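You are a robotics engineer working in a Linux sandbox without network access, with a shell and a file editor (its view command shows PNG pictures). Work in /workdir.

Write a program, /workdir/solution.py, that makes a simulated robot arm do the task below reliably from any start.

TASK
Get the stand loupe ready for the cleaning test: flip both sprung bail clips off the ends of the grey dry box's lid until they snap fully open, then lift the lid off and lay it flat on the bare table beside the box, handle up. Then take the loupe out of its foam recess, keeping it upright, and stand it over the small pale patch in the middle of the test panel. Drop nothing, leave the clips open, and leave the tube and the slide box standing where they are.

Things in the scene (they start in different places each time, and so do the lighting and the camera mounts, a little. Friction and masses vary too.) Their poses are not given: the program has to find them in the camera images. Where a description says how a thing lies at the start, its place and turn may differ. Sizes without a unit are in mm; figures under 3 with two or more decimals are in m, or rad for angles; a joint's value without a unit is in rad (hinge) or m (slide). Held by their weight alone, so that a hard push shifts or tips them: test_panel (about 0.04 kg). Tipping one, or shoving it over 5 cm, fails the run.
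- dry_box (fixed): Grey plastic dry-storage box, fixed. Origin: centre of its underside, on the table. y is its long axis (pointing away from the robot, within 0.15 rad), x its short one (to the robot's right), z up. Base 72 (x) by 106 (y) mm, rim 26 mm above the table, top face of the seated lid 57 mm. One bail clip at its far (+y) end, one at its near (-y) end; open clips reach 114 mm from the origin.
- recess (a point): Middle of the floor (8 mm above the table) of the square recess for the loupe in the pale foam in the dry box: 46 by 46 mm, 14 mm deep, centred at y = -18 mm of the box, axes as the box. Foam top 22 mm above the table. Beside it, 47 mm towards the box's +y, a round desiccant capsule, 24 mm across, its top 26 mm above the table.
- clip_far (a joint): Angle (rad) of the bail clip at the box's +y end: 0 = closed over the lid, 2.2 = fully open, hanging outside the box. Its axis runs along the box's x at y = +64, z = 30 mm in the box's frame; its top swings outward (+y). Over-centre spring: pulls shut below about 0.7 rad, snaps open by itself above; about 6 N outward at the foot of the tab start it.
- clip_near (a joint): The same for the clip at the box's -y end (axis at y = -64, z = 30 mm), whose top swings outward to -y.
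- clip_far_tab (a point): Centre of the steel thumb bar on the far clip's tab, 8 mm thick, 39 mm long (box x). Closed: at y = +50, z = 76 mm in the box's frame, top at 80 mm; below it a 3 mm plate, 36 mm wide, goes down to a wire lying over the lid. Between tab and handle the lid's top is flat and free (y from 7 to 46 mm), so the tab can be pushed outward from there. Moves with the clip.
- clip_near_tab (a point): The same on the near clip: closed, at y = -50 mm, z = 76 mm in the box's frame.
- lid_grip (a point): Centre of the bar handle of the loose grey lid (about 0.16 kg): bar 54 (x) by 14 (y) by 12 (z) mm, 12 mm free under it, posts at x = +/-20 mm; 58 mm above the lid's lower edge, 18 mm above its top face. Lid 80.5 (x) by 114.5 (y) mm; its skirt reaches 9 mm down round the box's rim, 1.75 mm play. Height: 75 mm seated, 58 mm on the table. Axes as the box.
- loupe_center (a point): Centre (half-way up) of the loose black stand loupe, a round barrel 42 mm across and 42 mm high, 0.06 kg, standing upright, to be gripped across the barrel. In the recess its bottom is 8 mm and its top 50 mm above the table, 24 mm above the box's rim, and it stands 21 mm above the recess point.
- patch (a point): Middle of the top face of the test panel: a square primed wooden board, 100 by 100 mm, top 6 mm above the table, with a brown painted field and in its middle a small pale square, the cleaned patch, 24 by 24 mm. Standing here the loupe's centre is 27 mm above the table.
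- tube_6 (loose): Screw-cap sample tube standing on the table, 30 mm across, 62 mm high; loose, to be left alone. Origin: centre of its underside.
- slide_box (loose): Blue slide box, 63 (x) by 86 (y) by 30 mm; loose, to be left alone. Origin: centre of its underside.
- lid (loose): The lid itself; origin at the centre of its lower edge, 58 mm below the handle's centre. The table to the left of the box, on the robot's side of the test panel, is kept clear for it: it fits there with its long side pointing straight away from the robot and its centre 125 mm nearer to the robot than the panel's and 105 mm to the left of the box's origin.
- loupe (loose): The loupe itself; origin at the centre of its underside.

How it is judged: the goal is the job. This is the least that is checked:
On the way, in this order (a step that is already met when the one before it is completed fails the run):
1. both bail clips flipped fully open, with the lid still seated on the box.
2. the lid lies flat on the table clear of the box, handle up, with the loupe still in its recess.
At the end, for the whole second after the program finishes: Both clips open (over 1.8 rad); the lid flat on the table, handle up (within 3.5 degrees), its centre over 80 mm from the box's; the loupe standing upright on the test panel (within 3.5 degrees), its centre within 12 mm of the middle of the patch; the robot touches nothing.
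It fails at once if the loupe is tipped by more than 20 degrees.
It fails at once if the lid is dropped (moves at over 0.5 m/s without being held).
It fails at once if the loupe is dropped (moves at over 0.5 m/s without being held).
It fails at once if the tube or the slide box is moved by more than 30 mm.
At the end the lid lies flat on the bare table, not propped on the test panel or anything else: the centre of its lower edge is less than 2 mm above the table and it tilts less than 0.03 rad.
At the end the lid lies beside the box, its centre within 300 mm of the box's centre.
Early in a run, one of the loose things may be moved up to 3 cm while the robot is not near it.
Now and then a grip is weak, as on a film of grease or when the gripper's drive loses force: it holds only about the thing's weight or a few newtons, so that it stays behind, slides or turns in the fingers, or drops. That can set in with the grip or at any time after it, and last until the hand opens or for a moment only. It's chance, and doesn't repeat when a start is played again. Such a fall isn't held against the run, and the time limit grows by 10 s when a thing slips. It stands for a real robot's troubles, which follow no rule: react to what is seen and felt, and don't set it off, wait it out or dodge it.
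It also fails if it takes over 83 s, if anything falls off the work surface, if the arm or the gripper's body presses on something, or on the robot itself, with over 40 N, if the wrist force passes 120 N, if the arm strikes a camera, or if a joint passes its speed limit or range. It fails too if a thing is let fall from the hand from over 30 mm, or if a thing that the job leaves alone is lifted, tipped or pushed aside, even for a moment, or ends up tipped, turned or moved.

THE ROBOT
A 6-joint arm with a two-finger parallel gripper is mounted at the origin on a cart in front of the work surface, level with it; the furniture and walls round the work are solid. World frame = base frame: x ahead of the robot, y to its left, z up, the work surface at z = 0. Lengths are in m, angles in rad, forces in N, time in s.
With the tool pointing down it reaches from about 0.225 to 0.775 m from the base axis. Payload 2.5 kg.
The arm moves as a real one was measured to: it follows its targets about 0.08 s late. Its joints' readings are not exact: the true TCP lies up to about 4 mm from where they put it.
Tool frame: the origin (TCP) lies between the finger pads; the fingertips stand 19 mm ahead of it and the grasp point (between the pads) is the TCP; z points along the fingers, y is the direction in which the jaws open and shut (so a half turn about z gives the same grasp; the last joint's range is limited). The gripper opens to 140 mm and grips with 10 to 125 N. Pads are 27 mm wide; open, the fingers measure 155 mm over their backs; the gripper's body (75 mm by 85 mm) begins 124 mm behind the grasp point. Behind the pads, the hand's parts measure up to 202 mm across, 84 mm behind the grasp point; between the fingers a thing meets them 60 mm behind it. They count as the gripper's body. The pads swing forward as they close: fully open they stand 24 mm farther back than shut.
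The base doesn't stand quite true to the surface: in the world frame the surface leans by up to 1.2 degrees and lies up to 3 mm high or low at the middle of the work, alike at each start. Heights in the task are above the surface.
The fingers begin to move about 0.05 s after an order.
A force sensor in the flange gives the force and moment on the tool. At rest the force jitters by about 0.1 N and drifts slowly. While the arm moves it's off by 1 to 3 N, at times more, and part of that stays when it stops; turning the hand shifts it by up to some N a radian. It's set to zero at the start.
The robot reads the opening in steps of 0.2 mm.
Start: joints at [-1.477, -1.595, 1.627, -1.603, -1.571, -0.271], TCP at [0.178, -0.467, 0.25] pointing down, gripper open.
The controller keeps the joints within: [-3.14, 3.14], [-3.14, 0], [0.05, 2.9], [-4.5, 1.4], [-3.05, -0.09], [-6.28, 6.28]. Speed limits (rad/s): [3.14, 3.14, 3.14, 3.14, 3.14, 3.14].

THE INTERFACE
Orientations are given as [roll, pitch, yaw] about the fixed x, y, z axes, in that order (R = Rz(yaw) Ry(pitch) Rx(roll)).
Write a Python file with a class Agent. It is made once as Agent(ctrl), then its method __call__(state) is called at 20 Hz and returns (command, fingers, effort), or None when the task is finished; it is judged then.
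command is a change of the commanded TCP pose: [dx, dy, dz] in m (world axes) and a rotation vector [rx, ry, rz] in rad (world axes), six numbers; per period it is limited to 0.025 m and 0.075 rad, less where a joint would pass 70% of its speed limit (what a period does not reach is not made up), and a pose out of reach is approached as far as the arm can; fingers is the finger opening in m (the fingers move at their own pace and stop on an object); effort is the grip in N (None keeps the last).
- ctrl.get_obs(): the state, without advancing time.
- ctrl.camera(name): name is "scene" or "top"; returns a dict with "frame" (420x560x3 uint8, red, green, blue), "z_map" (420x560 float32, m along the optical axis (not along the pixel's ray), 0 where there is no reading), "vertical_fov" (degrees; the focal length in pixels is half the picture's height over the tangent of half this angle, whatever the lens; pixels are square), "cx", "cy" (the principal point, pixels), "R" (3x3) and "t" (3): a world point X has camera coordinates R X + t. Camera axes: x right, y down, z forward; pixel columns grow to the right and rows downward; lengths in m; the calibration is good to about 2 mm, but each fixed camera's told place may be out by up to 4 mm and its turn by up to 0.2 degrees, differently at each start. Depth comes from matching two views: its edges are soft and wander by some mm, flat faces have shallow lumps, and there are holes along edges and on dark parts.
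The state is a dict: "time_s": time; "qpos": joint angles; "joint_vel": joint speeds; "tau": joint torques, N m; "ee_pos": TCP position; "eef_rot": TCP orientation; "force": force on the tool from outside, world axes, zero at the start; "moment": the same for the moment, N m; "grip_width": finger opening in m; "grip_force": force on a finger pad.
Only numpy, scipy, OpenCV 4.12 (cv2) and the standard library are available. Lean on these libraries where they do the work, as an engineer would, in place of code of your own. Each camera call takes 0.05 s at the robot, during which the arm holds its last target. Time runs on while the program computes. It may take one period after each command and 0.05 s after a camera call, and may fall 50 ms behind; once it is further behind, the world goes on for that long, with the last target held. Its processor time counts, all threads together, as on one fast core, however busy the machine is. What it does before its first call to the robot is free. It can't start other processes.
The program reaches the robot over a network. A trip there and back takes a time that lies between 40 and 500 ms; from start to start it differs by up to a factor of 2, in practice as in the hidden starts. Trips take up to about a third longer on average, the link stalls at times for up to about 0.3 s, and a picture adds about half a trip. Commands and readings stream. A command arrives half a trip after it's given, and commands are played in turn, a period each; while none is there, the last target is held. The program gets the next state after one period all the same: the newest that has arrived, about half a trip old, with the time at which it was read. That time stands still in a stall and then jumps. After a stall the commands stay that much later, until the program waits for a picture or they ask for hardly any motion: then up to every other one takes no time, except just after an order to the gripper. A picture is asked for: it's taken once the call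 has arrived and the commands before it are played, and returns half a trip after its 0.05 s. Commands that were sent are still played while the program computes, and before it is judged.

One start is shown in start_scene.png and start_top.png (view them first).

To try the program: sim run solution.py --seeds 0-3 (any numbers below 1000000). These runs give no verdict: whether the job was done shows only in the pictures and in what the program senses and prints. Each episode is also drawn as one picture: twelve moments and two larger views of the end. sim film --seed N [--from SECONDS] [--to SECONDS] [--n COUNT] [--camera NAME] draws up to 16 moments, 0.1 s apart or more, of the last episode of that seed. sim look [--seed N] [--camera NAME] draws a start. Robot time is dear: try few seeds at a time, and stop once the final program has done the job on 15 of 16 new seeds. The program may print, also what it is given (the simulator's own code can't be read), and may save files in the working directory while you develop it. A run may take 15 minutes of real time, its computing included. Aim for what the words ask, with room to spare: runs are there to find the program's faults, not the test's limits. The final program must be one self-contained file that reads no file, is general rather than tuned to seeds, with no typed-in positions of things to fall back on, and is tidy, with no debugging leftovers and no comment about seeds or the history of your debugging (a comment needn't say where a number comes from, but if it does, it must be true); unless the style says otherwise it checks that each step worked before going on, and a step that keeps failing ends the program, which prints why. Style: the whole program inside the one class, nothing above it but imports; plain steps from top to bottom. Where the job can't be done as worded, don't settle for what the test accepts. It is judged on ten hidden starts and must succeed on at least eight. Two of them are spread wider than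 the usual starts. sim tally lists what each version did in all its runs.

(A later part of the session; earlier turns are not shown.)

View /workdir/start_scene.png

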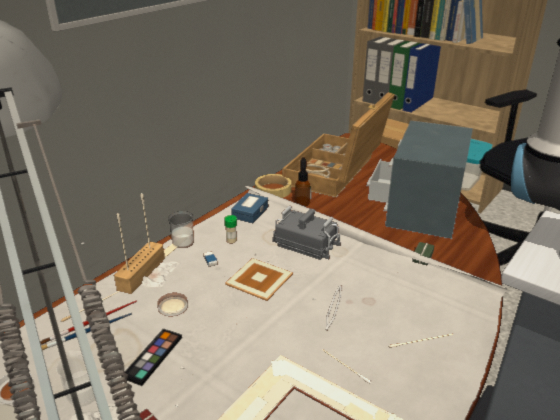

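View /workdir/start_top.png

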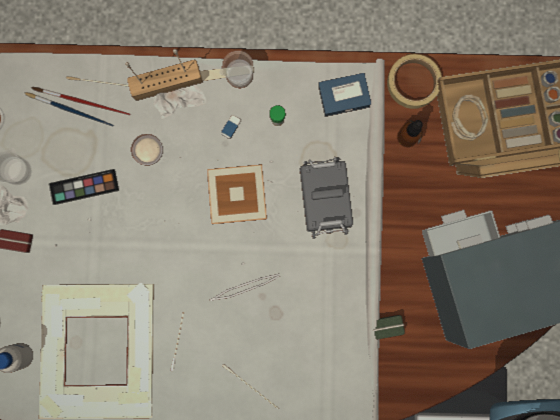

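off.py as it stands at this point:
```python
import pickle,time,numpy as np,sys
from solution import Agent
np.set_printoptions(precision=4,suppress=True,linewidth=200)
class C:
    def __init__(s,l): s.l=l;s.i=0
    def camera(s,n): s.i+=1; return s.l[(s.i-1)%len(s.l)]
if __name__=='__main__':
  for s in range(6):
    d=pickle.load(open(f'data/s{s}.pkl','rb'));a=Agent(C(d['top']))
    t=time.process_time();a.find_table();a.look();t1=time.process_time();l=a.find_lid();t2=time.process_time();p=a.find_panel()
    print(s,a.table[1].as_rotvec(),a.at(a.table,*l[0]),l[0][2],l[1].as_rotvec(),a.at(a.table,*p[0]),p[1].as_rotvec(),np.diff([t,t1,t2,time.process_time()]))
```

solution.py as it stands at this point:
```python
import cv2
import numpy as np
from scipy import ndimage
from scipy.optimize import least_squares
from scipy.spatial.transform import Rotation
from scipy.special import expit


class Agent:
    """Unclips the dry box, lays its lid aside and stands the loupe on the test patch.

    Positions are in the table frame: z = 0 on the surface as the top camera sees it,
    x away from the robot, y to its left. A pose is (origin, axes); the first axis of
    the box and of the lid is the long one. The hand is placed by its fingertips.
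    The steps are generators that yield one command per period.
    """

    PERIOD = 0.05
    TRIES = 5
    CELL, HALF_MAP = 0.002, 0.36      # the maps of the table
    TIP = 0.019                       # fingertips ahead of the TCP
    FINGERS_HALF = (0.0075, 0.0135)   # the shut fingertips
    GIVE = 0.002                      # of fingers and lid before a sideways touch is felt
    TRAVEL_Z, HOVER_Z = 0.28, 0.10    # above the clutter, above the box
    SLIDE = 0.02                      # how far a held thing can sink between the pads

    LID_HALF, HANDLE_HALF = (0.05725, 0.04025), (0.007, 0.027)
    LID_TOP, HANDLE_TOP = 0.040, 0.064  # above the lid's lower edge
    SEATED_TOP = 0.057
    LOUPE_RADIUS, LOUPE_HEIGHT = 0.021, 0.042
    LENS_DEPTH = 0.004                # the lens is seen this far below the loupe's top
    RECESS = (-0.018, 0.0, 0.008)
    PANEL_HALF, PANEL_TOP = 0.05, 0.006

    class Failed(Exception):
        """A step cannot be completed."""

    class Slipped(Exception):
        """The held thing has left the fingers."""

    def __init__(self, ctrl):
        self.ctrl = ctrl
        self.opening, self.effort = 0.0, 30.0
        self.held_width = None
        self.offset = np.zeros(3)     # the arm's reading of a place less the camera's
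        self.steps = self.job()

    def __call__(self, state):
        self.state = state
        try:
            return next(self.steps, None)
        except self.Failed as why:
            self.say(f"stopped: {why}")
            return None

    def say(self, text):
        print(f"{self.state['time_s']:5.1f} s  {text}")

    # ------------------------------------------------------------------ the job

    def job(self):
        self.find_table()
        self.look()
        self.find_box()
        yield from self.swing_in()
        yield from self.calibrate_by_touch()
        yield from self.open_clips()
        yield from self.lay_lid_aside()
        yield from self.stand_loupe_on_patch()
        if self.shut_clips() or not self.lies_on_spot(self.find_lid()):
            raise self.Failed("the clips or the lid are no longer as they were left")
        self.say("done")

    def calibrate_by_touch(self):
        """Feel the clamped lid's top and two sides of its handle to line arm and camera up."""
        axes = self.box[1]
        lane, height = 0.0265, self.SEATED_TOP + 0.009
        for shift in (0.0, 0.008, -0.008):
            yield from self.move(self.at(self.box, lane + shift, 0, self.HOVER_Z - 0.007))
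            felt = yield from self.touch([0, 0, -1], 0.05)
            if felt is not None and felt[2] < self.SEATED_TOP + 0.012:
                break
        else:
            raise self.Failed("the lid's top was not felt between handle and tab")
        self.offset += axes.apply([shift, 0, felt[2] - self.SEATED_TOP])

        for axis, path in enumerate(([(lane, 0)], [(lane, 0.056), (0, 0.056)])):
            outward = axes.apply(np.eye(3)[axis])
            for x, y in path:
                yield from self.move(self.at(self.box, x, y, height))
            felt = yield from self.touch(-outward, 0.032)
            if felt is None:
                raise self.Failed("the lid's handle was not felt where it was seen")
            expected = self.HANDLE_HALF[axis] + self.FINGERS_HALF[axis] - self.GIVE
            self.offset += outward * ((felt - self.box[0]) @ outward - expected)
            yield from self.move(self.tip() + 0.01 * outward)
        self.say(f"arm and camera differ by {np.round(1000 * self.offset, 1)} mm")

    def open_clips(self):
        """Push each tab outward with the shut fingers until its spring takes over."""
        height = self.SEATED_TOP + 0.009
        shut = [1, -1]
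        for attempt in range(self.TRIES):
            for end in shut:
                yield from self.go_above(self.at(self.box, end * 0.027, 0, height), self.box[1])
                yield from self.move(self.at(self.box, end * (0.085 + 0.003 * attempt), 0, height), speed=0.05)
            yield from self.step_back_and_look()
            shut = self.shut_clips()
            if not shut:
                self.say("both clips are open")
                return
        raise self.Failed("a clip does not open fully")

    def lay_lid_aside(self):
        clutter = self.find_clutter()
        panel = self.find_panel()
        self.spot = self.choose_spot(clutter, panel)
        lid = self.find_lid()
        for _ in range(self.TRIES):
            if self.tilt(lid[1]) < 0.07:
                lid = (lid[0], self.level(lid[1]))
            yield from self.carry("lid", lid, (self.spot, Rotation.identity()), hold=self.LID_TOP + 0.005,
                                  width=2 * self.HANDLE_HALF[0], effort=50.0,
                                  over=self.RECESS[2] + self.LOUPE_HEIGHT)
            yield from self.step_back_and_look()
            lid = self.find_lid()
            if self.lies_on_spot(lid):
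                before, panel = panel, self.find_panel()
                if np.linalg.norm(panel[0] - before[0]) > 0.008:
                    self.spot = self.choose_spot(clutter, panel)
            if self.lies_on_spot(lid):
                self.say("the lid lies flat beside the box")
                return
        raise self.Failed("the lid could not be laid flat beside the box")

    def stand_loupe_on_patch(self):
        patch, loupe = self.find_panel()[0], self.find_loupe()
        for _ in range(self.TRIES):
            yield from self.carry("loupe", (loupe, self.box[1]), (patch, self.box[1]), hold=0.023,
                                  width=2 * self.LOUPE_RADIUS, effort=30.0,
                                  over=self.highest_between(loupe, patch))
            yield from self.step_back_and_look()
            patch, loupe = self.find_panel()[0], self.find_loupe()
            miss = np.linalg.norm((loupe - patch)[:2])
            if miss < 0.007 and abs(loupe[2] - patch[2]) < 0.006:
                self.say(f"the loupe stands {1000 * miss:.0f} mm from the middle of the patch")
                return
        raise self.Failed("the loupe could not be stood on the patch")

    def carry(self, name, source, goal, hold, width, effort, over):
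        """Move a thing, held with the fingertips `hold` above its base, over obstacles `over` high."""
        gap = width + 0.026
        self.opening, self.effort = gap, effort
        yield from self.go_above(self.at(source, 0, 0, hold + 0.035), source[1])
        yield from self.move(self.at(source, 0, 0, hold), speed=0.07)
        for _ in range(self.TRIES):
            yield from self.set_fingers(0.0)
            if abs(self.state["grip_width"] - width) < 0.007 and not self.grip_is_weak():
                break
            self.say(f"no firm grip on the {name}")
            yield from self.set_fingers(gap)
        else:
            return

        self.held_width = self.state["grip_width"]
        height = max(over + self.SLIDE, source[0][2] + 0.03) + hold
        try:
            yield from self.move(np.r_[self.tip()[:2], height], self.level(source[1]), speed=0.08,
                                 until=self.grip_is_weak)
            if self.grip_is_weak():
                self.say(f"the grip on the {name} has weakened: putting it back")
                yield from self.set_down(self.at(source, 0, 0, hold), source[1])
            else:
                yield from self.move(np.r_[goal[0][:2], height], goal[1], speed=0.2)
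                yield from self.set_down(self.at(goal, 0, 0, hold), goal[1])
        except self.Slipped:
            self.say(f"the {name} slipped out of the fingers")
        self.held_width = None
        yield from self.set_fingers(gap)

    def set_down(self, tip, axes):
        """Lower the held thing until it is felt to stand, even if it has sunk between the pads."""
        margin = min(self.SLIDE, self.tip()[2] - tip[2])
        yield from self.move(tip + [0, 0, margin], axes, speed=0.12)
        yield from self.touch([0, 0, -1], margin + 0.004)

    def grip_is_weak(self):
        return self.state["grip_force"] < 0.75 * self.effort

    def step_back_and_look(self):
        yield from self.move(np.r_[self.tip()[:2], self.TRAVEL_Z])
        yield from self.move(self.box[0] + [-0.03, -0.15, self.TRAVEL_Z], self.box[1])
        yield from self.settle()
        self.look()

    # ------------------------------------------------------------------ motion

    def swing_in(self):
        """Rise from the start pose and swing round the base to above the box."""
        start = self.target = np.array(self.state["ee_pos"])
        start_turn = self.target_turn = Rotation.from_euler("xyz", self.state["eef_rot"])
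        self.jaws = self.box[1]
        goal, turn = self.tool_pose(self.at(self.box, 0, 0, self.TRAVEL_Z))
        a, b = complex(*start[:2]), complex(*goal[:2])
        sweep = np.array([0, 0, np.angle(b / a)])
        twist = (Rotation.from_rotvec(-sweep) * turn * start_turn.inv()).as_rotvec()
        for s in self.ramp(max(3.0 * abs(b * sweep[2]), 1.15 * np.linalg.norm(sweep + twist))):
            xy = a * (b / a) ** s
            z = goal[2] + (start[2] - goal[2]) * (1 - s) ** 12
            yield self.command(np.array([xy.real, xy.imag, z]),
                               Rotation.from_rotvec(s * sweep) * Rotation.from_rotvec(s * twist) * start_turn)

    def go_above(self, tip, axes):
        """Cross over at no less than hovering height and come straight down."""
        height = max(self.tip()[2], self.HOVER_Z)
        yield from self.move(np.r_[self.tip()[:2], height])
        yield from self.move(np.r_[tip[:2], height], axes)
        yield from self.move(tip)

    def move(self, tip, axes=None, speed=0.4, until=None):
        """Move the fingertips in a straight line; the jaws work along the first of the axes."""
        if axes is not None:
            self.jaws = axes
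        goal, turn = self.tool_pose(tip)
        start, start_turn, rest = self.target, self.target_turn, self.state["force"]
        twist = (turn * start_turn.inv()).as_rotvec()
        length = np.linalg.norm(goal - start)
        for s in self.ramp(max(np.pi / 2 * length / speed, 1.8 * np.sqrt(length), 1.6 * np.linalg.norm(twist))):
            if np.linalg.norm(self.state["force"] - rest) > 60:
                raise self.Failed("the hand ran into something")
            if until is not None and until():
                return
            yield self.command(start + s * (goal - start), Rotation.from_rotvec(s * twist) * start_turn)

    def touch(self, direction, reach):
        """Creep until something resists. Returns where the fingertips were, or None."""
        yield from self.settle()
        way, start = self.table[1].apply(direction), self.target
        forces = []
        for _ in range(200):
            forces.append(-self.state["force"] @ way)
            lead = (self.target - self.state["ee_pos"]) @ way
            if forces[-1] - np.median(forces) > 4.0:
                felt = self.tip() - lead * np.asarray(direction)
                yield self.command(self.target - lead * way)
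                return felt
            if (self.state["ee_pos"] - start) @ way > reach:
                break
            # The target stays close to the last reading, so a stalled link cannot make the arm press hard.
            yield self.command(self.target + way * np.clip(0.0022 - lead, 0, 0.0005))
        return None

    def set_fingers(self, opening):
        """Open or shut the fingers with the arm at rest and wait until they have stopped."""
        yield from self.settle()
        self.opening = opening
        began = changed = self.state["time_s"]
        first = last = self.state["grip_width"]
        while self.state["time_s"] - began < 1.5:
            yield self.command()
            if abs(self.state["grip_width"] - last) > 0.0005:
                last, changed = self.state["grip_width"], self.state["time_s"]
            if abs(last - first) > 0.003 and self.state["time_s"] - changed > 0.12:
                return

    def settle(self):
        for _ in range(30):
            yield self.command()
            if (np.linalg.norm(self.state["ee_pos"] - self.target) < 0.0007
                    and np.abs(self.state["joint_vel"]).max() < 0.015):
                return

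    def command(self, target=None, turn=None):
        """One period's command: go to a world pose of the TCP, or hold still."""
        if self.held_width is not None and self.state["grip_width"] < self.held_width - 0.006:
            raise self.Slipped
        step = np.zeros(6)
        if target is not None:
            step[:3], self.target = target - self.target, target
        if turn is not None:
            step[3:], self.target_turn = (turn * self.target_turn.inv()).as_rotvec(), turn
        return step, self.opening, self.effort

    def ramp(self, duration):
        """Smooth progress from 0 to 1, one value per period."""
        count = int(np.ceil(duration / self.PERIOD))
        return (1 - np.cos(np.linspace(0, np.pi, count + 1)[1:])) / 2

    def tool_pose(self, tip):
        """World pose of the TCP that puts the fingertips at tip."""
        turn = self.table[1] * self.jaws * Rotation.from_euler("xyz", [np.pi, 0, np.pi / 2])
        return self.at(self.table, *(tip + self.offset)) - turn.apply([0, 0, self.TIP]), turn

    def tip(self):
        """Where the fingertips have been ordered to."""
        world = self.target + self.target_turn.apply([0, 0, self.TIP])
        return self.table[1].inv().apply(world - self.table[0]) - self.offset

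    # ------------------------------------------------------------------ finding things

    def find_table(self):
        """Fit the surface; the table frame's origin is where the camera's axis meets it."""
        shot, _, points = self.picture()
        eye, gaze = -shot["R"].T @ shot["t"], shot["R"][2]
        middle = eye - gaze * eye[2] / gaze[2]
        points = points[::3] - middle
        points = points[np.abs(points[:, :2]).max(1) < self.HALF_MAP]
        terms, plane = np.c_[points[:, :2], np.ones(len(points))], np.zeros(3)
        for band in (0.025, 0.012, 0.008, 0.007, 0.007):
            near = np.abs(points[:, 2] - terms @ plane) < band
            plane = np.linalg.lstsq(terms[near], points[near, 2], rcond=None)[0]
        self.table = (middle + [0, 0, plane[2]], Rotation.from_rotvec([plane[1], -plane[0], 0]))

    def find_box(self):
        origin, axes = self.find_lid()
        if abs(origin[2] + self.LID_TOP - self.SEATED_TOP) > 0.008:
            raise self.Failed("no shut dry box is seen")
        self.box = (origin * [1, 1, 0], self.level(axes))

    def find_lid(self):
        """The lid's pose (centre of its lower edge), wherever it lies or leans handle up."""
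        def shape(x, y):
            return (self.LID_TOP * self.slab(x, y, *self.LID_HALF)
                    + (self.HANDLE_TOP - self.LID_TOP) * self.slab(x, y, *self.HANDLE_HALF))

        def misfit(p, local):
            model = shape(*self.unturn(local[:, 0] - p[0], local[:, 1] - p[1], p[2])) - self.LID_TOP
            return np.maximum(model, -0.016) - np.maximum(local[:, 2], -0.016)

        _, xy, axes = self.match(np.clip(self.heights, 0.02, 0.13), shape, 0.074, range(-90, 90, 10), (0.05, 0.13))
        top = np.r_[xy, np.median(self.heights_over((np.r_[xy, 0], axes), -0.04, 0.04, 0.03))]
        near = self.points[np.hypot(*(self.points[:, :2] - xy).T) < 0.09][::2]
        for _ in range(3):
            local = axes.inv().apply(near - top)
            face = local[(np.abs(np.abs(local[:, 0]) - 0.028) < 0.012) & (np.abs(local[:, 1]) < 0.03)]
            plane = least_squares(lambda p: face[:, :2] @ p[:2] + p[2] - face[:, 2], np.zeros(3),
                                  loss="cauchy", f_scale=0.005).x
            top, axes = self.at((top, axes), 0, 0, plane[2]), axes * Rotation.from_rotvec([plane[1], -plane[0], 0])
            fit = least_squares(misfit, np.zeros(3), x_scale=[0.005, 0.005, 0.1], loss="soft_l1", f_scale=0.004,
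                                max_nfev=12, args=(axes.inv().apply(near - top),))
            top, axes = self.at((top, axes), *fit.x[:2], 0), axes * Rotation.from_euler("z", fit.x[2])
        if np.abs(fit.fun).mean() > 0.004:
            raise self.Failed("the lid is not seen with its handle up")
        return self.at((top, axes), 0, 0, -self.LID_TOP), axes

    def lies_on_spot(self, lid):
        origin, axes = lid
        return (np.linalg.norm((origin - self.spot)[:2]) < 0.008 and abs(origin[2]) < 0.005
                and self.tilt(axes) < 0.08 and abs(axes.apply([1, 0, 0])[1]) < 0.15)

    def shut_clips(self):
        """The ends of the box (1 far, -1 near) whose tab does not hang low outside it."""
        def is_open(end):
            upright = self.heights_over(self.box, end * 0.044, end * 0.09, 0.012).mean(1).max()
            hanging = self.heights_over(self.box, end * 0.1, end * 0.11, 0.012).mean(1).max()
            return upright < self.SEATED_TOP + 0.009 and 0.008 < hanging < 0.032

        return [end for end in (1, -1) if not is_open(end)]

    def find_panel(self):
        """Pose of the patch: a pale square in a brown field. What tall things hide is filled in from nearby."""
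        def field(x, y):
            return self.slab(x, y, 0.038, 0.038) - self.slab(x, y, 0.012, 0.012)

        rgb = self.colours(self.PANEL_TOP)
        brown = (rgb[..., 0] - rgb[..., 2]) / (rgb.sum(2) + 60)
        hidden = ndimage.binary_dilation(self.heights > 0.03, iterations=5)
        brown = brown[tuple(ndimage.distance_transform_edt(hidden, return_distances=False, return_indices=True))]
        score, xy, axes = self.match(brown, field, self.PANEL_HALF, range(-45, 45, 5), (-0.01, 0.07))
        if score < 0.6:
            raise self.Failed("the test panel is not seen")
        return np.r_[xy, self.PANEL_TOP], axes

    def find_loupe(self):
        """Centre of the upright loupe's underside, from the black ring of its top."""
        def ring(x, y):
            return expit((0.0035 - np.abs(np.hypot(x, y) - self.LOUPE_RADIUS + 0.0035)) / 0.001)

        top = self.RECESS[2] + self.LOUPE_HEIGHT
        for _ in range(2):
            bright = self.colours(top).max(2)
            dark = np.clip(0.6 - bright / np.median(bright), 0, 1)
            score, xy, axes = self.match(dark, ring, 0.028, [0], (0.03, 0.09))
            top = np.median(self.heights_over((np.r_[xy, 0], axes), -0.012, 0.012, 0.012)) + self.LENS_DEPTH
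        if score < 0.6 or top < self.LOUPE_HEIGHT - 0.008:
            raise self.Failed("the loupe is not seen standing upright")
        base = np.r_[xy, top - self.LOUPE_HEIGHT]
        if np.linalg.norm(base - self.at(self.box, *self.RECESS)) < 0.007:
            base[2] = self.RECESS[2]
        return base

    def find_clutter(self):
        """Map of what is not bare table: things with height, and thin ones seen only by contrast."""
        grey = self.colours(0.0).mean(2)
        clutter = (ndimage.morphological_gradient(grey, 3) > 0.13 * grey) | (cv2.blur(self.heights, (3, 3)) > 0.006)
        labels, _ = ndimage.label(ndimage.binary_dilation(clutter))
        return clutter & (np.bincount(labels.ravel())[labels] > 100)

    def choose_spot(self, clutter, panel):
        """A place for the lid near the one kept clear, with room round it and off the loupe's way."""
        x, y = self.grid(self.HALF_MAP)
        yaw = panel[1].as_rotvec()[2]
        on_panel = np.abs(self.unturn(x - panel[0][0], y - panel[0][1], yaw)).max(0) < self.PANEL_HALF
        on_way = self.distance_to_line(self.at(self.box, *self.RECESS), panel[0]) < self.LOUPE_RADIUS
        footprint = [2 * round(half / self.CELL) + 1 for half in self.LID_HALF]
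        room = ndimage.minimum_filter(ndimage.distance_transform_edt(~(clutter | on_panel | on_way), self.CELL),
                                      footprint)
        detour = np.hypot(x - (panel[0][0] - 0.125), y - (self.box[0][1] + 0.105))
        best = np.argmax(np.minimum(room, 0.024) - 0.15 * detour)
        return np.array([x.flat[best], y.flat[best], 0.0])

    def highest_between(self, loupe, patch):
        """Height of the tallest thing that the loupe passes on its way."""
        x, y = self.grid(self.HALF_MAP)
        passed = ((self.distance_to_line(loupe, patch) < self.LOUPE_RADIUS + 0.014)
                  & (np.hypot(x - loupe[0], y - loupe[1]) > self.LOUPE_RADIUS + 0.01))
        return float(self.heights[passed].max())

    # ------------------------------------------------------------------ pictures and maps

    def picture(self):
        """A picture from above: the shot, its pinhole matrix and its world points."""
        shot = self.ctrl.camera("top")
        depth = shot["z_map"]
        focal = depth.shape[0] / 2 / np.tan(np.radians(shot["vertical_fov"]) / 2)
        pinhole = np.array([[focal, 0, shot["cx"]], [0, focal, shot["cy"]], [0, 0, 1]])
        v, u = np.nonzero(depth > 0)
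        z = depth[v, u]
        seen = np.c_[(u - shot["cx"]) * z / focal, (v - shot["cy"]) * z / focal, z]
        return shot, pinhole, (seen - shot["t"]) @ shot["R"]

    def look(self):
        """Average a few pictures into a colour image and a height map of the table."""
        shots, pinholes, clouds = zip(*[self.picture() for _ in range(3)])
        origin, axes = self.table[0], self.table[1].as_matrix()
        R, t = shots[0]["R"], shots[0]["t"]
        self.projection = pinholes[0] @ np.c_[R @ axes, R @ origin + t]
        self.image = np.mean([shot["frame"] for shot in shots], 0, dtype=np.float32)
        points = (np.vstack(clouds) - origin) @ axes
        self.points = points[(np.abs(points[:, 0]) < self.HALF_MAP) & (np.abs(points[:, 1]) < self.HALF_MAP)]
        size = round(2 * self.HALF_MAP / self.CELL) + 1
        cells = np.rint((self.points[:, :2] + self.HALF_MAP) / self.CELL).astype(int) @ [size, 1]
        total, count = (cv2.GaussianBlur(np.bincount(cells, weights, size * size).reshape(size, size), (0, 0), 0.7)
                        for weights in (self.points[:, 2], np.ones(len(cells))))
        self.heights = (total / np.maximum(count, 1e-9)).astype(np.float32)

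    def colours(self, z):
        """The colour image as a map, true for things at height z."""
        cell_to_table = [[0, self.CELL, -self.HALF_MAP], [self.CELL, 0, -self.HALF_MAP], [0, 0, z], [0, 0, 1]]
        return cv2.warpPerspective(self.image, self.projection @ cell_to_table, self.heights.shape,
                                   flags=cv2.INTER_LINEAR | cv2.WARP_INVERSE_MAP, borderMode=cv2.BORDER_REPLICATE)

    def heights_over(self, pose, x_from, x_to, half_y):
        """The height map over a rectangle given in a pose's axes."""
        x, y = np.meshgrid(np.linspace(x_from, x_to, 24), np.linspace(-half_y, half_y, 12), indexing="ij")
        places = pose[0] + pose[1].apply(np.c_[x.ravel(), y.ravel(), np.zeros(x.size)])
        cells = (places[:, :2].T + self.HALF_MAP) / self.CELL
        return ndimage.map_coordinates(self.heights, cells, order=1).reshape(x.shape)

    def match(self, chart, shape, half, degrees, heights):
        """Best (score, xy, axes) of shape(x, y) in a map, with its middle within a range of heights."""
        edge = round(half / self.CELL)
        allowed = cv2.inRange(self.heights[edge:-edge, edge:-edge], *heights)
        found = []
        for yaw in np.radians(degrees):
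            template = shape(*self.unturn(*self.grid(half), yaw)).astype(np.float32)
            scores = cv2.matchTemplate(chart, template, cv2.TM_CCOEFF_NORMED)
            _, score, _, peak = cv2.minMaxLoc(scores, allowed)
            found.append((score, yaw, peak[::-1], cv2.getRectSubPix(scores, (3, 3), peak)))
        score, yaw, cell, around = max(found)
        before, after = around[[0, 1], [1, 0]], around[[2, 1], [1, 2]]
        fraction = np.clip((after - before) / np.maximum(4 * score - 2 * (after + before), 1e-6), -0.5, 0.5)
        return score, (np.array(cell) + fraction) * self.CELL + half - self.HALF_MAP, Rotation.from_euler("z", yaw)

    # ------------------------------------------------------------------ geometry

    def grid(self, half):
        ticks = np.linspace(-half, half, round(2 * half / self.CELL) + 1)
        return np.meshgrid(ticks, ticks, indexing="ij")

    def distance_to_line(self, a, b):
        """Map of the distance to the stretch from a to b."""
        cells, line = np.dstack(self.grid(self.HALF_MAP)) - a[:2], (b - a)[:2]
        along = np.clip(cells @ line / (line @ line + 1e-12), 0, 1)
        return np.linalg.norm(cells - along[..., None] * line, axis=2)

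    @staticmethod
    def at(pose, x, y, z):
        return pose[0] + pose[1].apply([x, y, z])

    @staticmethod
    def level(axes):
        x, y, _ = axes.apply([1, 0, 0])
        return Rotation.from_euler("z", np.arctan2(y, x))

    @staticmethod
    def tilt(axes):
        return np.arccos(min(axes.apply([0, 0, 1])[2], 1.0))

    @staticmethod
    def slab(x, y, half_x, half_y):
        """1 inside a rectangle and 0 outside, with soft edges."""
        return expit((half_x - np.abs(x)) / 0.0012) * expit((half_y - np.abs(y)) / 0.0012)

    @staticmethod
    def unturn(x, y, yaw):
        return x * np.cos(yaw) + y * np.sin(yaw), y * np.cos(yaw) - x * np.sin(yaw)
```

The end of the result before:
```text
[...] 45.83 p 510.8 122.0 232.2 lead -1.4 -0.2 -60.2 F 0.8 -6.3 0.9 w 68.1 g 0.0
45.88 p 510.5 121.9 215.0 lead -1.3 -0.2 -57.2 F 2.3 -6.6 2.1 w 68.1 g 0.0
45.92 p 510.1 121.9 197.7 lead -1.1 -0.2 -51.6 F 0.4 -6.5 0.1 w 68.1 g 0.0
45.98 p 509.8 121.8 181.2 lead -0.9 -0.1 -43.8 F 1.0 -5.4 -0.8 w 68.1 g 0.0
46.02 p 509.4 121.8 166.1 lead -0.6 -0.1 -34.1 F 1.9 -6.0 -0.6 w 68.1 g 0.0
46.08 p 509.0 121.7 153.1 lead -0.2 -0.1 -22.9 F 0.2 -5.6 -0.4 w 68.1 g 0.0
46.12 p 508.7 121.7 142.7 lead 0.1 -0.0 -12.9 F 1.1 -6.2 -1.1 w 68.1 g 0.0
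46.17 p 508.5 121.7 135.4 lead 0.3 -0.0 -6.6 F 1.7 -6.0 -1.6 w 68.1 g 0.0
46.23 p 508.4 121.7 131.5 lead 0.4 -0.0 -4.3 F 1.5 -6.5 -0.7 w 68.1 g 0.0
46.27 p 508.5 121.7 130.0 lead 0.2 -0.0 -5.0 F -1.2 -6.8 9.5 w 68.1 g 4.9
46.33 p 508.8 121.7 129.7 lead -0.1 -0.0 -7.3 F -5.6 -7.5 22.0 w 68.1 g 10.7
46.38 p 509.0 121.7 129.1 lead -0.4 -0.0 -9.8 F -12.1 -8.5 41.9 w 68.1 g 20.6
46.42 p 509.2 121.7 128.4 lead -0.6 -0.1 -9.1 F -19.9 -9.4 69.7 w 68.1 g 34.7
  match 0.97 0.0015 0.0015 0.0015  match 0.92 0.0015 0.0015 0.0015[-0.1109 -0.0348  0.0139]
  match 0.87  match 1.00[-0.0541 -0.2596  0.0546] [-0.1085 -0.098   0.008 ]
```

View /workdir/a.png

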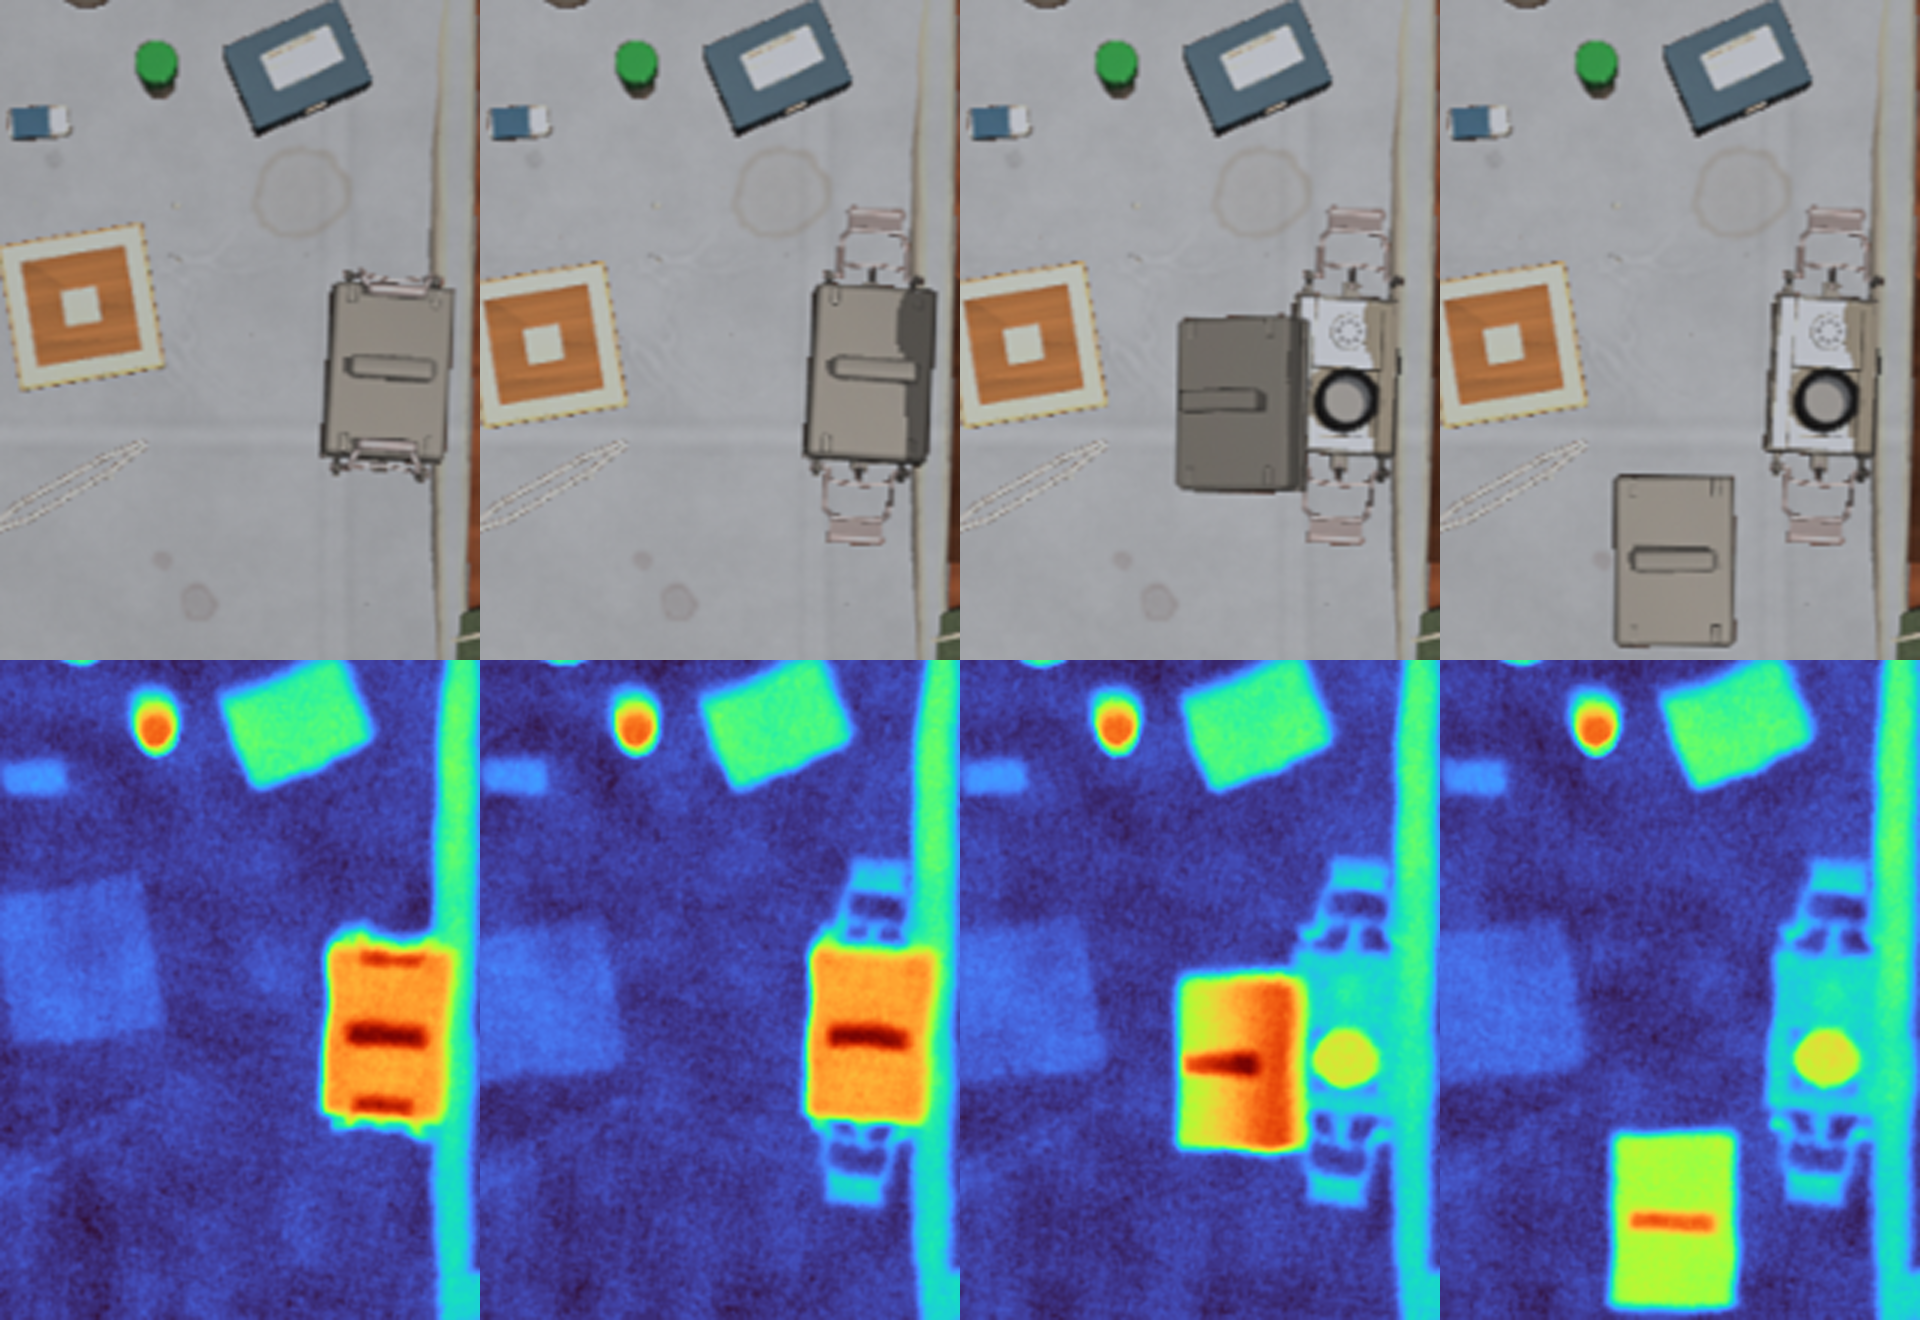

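```bash
cd /workdir; python3 - <<'E'
s=open('solution.py').read()
def rep(a,b):
    global s
    assert s.count(a)==1,a
    s=s.replace(a,b)
rep('''degrees, heights):
        """Best (score, xy, axes) of shape(x, y) in a map, with its middle within a range of heights."""
        edge = round(half / self.CELL)
        allowed = cv2.inRange(self.heights[edge:-edge, edge:-edge], *heights)
''','''degrees, where):
        """Best (score, xy, axes) of shape(x, y) in a map, with its middle on one of the cells `where`."""
        edge = round(half / self.CELL)
        # Normalised correlation is meaningless over featureless windows, so they are left out.
        mean, square = (cv2.blur(chart.astype(float) ** power, (2 * edge + 1,) * 2) for power in (1, 2))
        allowed = (where & (square - mean ** 2 > 0.005 * chart.var()))[edge:-edge, edge:-edge].astype(np.uint8)
        if not allowed.any():
            raise self.Failed("the camera shows nothing where the thing sought could be")
''')
rep('''        _, xy, axes = self.match(np.clip(self.heights, 0.02, 0.13), shape, 0.074, range(-90, 90, 10), (0.05, 0.13))
''','''        _, xy, axes = self.match(np.clip(self.heights, 0.02, 0.13), shape, 0.074, range(-90, 90, 10),
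                                 (self.heights > 0.05) & (self.heights < 0.13))
''')
rep('range(-45, 45, 5), (-0.01, 0.07))','range(-45, 45, 5), np.abs(self.heights) < 0.07)')
rep('def find_loupe(self):','def find_loupe(self, patch):')
rep('''        top = self.RECESS[2] + self.LOUPE_HEIGHT
        for _''','''        where = (self.distance_to_line(self.at(self.box, *self.RECESS), patch) < 0.09) & (self.heights > 0.03)
        top = self.RECESS[2] + self.LOUPE_HEIGHT
        for _''')
rep('[0], (0.03, 0.09))','[0], where)')
rep('''        if score < 0.6 or top < self.LOUPE_HEIGHT - 0.008:
''','''        around = np.median(self.heights[np.abs(self.distance_to_line(xy, xy) - 0.03) < 0.003])
        if score < 0.6 or not max(around + 0.015, self.LOUPE_HEIGHT - 0.008) < top < 0.09:
''')
rep('''        patch, loupe = self.find_panel()[0], self.find_loupe()
        for''','''        patch = self.find_panel()[0]
        loupe = self.find_loupe(patch)
        for''')
rep('''            patch, loupe = self.find_panel()[0], self.find_loupe()
''','''            patch = self.find_panel()[0]
            loupe = self.find_loupe(patch)
''')
rep('- rest) > 60','- rest) > 45')
open('solution.py','w').write(s)
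E
cat > off3.py <<'E'
from off import *
import glob
class A(Agent):
    def match(s,*a):
        r=super().match(*a);s.sc=r[0];return r
for f in sys.argv[1:]:
    d=pickle.load(open(f,'rb'));a=A(C(d['shots']));a.find_table();a.look();a.find_box();print(f)
    for i in range((len(d['shots'])-4)//3):
        a.look();l=a.find_lid();o=' lid %.2f z %.1f tilt %.3f yaw %.3f'%(a.sc,l[0][2]*1e3,a.tilt(l[1]),l[1].as_rotvec()[2])
        o+=' clips '+' '.join('%.0f'%(1e3*a.heights_over(a.box,e*p,e*q,.012).mean(1).max()) for p,q in((.044,.09),(.1,.11)) for e in(1,-1))
        P=a.find_panel();p=P[0];o+=' panel %.2f'%a.sc
        if i==0: sp=a.choose_spot(a.find_clutter(),P)
        o+=' dspot %.1f'%(1e3*np.linalg.norm((l[0]-sp)[:2]))
        try: lo=a.find_loupe(p);o+=' loupe %.2f z %.1f rec %.1f patch %.1f'%(a.sc,lo[2]*1e3,1e3*np.linalg.norm((lo-a.at(a.box,*a.RECESS))[:2]),1e3*np.linalg.norm((lo-p)[:2]))
        except a.Failed: o+=' none %.2f'%a.sc
        print(o)
E
python3 off3.py data/r_*.pkl; mkdir -p old; mv data/r_* old/; cat solution.py dbg_tail.py > dbg.py; sim run dbg.py --seeds 10-15;  python3 off3.py data/r_*.pkl
```

```text
data/r_389945.pkl
 lid 0.98 z 17.2 tilt 0.031 yaw 0.139 clips 58 57 20 20 panel 0.87 dspot 147.0 none 0.26
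 lid 0.96 z -0.7 tilt 0.033 yaw 0.005 clips 22 22 20 21 panel 0.86 dspot 5.0 loupe 0.89 z 8.0 rec 2.0 patch 178.0
 lid 0.96 z -0.9 tilt 0.014 yaw 0.007 clips 23 21 21 21 panel 0.77 dspot 5.6 loupe 0.89 z 3.2 rec 174.5 patch 5.0
data/r_394380.pkl
 lid 0.98 z 15.0 tilt 0.011 yaw -0.065 clips 55 55 19 21 panel 0.91 dspot 162.4 none 0.34
 lid 0.92 z 13.9 tilt 0.434 yaw -0.028 clips 21 20 21 21 panel 0.91 dspot 110.9 loupe 0.87 z 8.0 rec 0.9 patch 219.5
 lid 0.96 z -1.6 tilt 0.021 yaw -0.010 clips 21 20 21 22 panel 0.91 dspot 2.8 loupe 0.87 z 8.0 rec 1.0 patch 219.5
data/r_394493.pkl
 lid 0.97 z 16.3 tilt 0.005 yaw -0.098 clips 57 57 20 20 panel 0.90 dspot 159.2 none 0.22
 lid 0.95 z -1.1 tilt 0.046 yaw -0.043 clips 24 22 19 21 panel 0.90 dspot 1.8 loupe 0.86 z 8.0 rec 2.4 patch 112.0
 lid 0.96 z -1.4 tilt 0.022 yaw -0.027 clips 23 22 20 20 panel 0.80 dspot 2.7 loupe 0.87 z 3.5 rec 110.8 patch 2.0
data/r_395693.pkl
 lid 0.98 z 15.7 tilt 0.009 yaw 0.067 clips 56 55 20 21 panel 0.88 dspot 171.3 none 0.28
 lid 0.96 z -1.7 tilt 0.021 yaw 0.012 clips 20 21 19 20 panel 0.88 dspot 0.6 loupe 0.85 z 8.0 rec 0.9 patch 116.2
 lid 0.96 z -1.8 tilt 0.030 yaw 0.007 clips 21 20 19 20 panel 0.78 dspot 0.8 loupe 0.90 z 4.2 rec 113.3 patch 3.3
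data/r_397496.pkl
 lid 0.98 z 16.3 tilt 0.015 yaw -0.136 clips 56 56 19 21 panel 0.89 dspot 180.3 none 0.24
 lid 0.95 z -1.4 tilt 0.046 yaw -0.024 clips 22 21 20 22 panel 0.89 dspot 5.1 loupe 0.87 z 8.0 rec 1.5 patch 100.8
 lid 0.95 z -1.1 tilt 0.054 yaw -0.007 clips 21 21 20 22 panel 0.79 dspot 4.4 loupe 0.87 z 4.6 rec 99.4 patch 2.8
data/r_403225.pkl
 lid 0.97 z 15.4 tilt 0.019 yaw -0.121 clips 55 56 20 21 panel 0.87 dspot 167.2 none 0.31
 lid 0.98 z 15.4 tilt 0.010 yaw -0.137 clips 55 55 20 20 panel 0.87 dspot 168.3 none 0.27
 lid 0.98 z 15.5 tilt 0.007 yaw -0.143 clips 55 55 20 19 panel 0.87 dspot 167.6 none 0.28
 lid 0.95 z -1.7 tilt 0.023 yaw 0.035 clips 20 20 21 21 panel 0.87 dspot 2.0 loupe 0.89 z 8.0 rec 0.8 patch 116.6
 lid 0.95 z -1.6 tilt 0.018 yaw 0.041 clips 20 20 20 20 panel 0.77 dspot 2.2 loupe 0.87 z 4.2 rec 115.7 patch 2.0
seed 10: ran (49.3 s, 0.61 s of it while the program computed)
  peaks (forces smoothed over 0.04 s; joint_speed as a share of its limit): {'wrist_N': 24.58, 'joint_speed': 0.32}
  printed:
     16.0 s  arm and camera differ by [-1.6 -6.2 -0.2] mm
     24.0 s  both clips are open
     36.4 s  the lid lies flat beside the box
     47.4 s  the loupe stands 2 mm from the middle of the patch
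     47.4 s  done
    data/r_380958.pkl
seed 11: ran (46.39 s, 0.62 s of it while the program computed)
  peaks (forces smoothed over 0.04 s; joint_speed as a share of its limit): {'wrist_N': 17.12, 'joint_speed': 0.4}
  printed:
     13.7 s  arm and camera differ by [ 4.2 -2.5  0.1] mm
     21.7 s  both clips are open
     33.1 s  the lid lies flat beside the box
     44.6 s  the loupe stands 3 mm from the middle of the patch
     44.6 s  done
    data/r_384103.pkl
seed 12: ran (49.04 s, 0.6 s of it while the program computed)
  peaks (forces smoothed over 0.04 s; joint_speed as a share of its limit): {'wrist_N': 15.25, 'joint_speed': 0.35}
  printed:
     15.0 s  arm and camera differ by [-1.6 -6.5 -0.3] mm
     23.1 s  both clips are open
     35.4 s  the lid lies flat beside the box
     47.0 s  the loupe stands 3 mm from the middle of the patch
     47.0 s  done
    data/r_365762.pkl
seed 13: ran (49.91 s, 0.59 s of it while the program computed)
  peaks (forces smoothed over 0.04 s; joint_speed as a share of its limit): {'wrist_N': 20.95, 'joint_speed': 0.32}
  printed:
     16.2 s  arm and camera differ by [-4.1 -2.1 -4.2] mm
     24.4 s  both clips are open
     36.3 s  the lid lies flat beside the box
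     47.9 s  the loupe stands 3 mm from the middle of the patch
     47.9 s  done
    data/r_404116.pkl
seed 14: ran (48.31 s, 0.61 s of it while the program computed)
  peaks (forces smoothed over 0.04 s; joint_speed as a share of its limit): {'wrist_N': 16.25, 'joint_speed': 0.37}
  printed:
     15.5 s  arm and camera differ by [ 0.6 -8.7 -5.1] mm
     23.5 s  both clips are open
     35.2 s  the lid lies flat beside the box
     46.4 s  the loupe stands 4 mm from the middle of the patch
     46.4 s  done
    data/r_404235.pkl
seed 15: ran (49.31 s, 0.62 s of it while the program computed)
  peaks (forces smoothed over 0.04 s; joint_speed as a share of its limit): {'wrist_N': 19.84, 'joint_speed': 0.32}
  printed:
     15.8 s  arm and camera differ by [-0.4 -7.1 -2. ] mm
     23.8 s  both clips are open
     35.8 s  the lid lies flat beside the box
     47.4 s  the loupe stands 2 mm from the middle of the patch
     47.4 s  done
    data/r_398269.pkl
seed 10 drawn, picture: /workdir/pics/film_19_10.png
seed 11 drawn, picture: /workdir/pics/film_19_11.png
seed 12 drawn, picture: /workdir/pics/film_19_12.png
seed 13 drawn, picture: /workdir/pics/film_19_13.png
seed 14 drawn, picture: /workdir/pics/film_19_14.png
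seed 15 drawn, picture: /workdir/pics/film_19_15.png
6 run
data/r_365762.pkl
 lid 0.98 z 15.3 tilt 0.016 yaw -0.122 clips 56 54 19 22 panel 0.87 dspot 143.3 none 0.23
 lid 0.96 z -0.9 tilt 0.034 yaw -0.007 clips 21 20 19 22 panel 0.87 dspot 0.5 loupe 0.88 z 8.0 rec 0.6 patch 187.0
 lid 0.96 z -1.0 tilt 0.033 yaw -0.018 clips 21 20 20 22 panel 0.77 dspot 0.4 loupe 0.89 z 5.8 rec 183.7 patch 3.1
data/r_380958.pkl
 lid 0.98 z 15.6 tilt 0.007 yaw -0.105 clips 56 55 18 20 panel 0.89 dspot 136.6 none 0.37
 lid 0.96 z -1.0 tilt 0.045 yaw 0.014 clips 22 20 20 20 panel 0.89 dspot 2.0 loupe 0.88 z 8.0 rec 0.8 patch 132.7
 lid 0.96 z -0.6 tilt 0.042 yaw 0.015 clips 21 20 19 20 panel 0.79 dspot 1.7 loupe 0.87 z 6.1 rec 130.8 patch 1.8
data/r_384103.pkl
 lid 0.99 z 15.0 tilt 0.005 yaw -0.143 clips 55 55 21 20 panel 0.87 dspot 130.4 none 0.27
 lid 0.96 z -0.7 tilt 0.017 yaw -0.014 clips 21 20 20 20 panel 0.87 dspot 0.8 loupe 0.89 z 8.0 rec 0.2 patch 195.9
 lid 0.96 z -0.7 tilt 0.036 yaw -0.005 clips 21 20 20 19 panel 0.76 dspot 0.8 loupe 0.83 z 4.8 rec 193.2 patch 2.7
data/r_398269.pkl
 lid 0.98 z 15.5 tilt 0.017 yaw -0.134 clips 56 55 19 21 panel 0.89 dspot 147.9 none 0.29
 lid 0.97 z -1.5 tilt 0.039 yaw 0.006 clips 22 22 20 21 panel 0.89 dspot 3.1 loupe 0.90 z 8.0 rec 0.6 patch 168.6
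 lid 0.95 z -1.6 tilt 0.043 yaw -0.014 clips 21 21 20 20 panel 0.79 dspot 3.0 loupe 0.88 z 4.9 rec 166.2 patch 2.5
data/r_404116.pkl
 lid 0.98 z 16.5 tilt 0.042 yaw -0.073 clips 57 56 21 21 panel 0.87 dspot 144.9 none 0.22
 lid 0.95 z -1.5 tilt 0.012 yaw 0.004 clips 23 21 19 21 panel 0.87 dspot 2.0 loupe 0.90 z 8.0 rec 2.3 patch 154.5
 lid 0.94 z -1.3 tilt 0.007 yaw 0.004 clips 23 20 20 20 panel 0.76 dspot 2.9 loupe 0.88 z 4.4 rec 153.3 patch 3.4
data/r_404235.pkl
 lid 0.98 z 16.7 tilt 0.017 yaw 0.093 clips 55 55 20 20 panel 0.87 dspot 141.5 none 0.25
 lid 0.95 z -2.3 tilt 0.029 yaw -0.017 clips 21 21 21 20 panel 0.87 dspot 0.1 loupe 0.88 z 8.0 rec 0.7 patch 163.4
 lid 0.95 z -2.1 tilt 0.027 yaw -0.001 clips 22 20 21 20 panel 0.78 dspot 1.0 loupe 0.86 z 4.6 rec 159.9 patch 3.6
```

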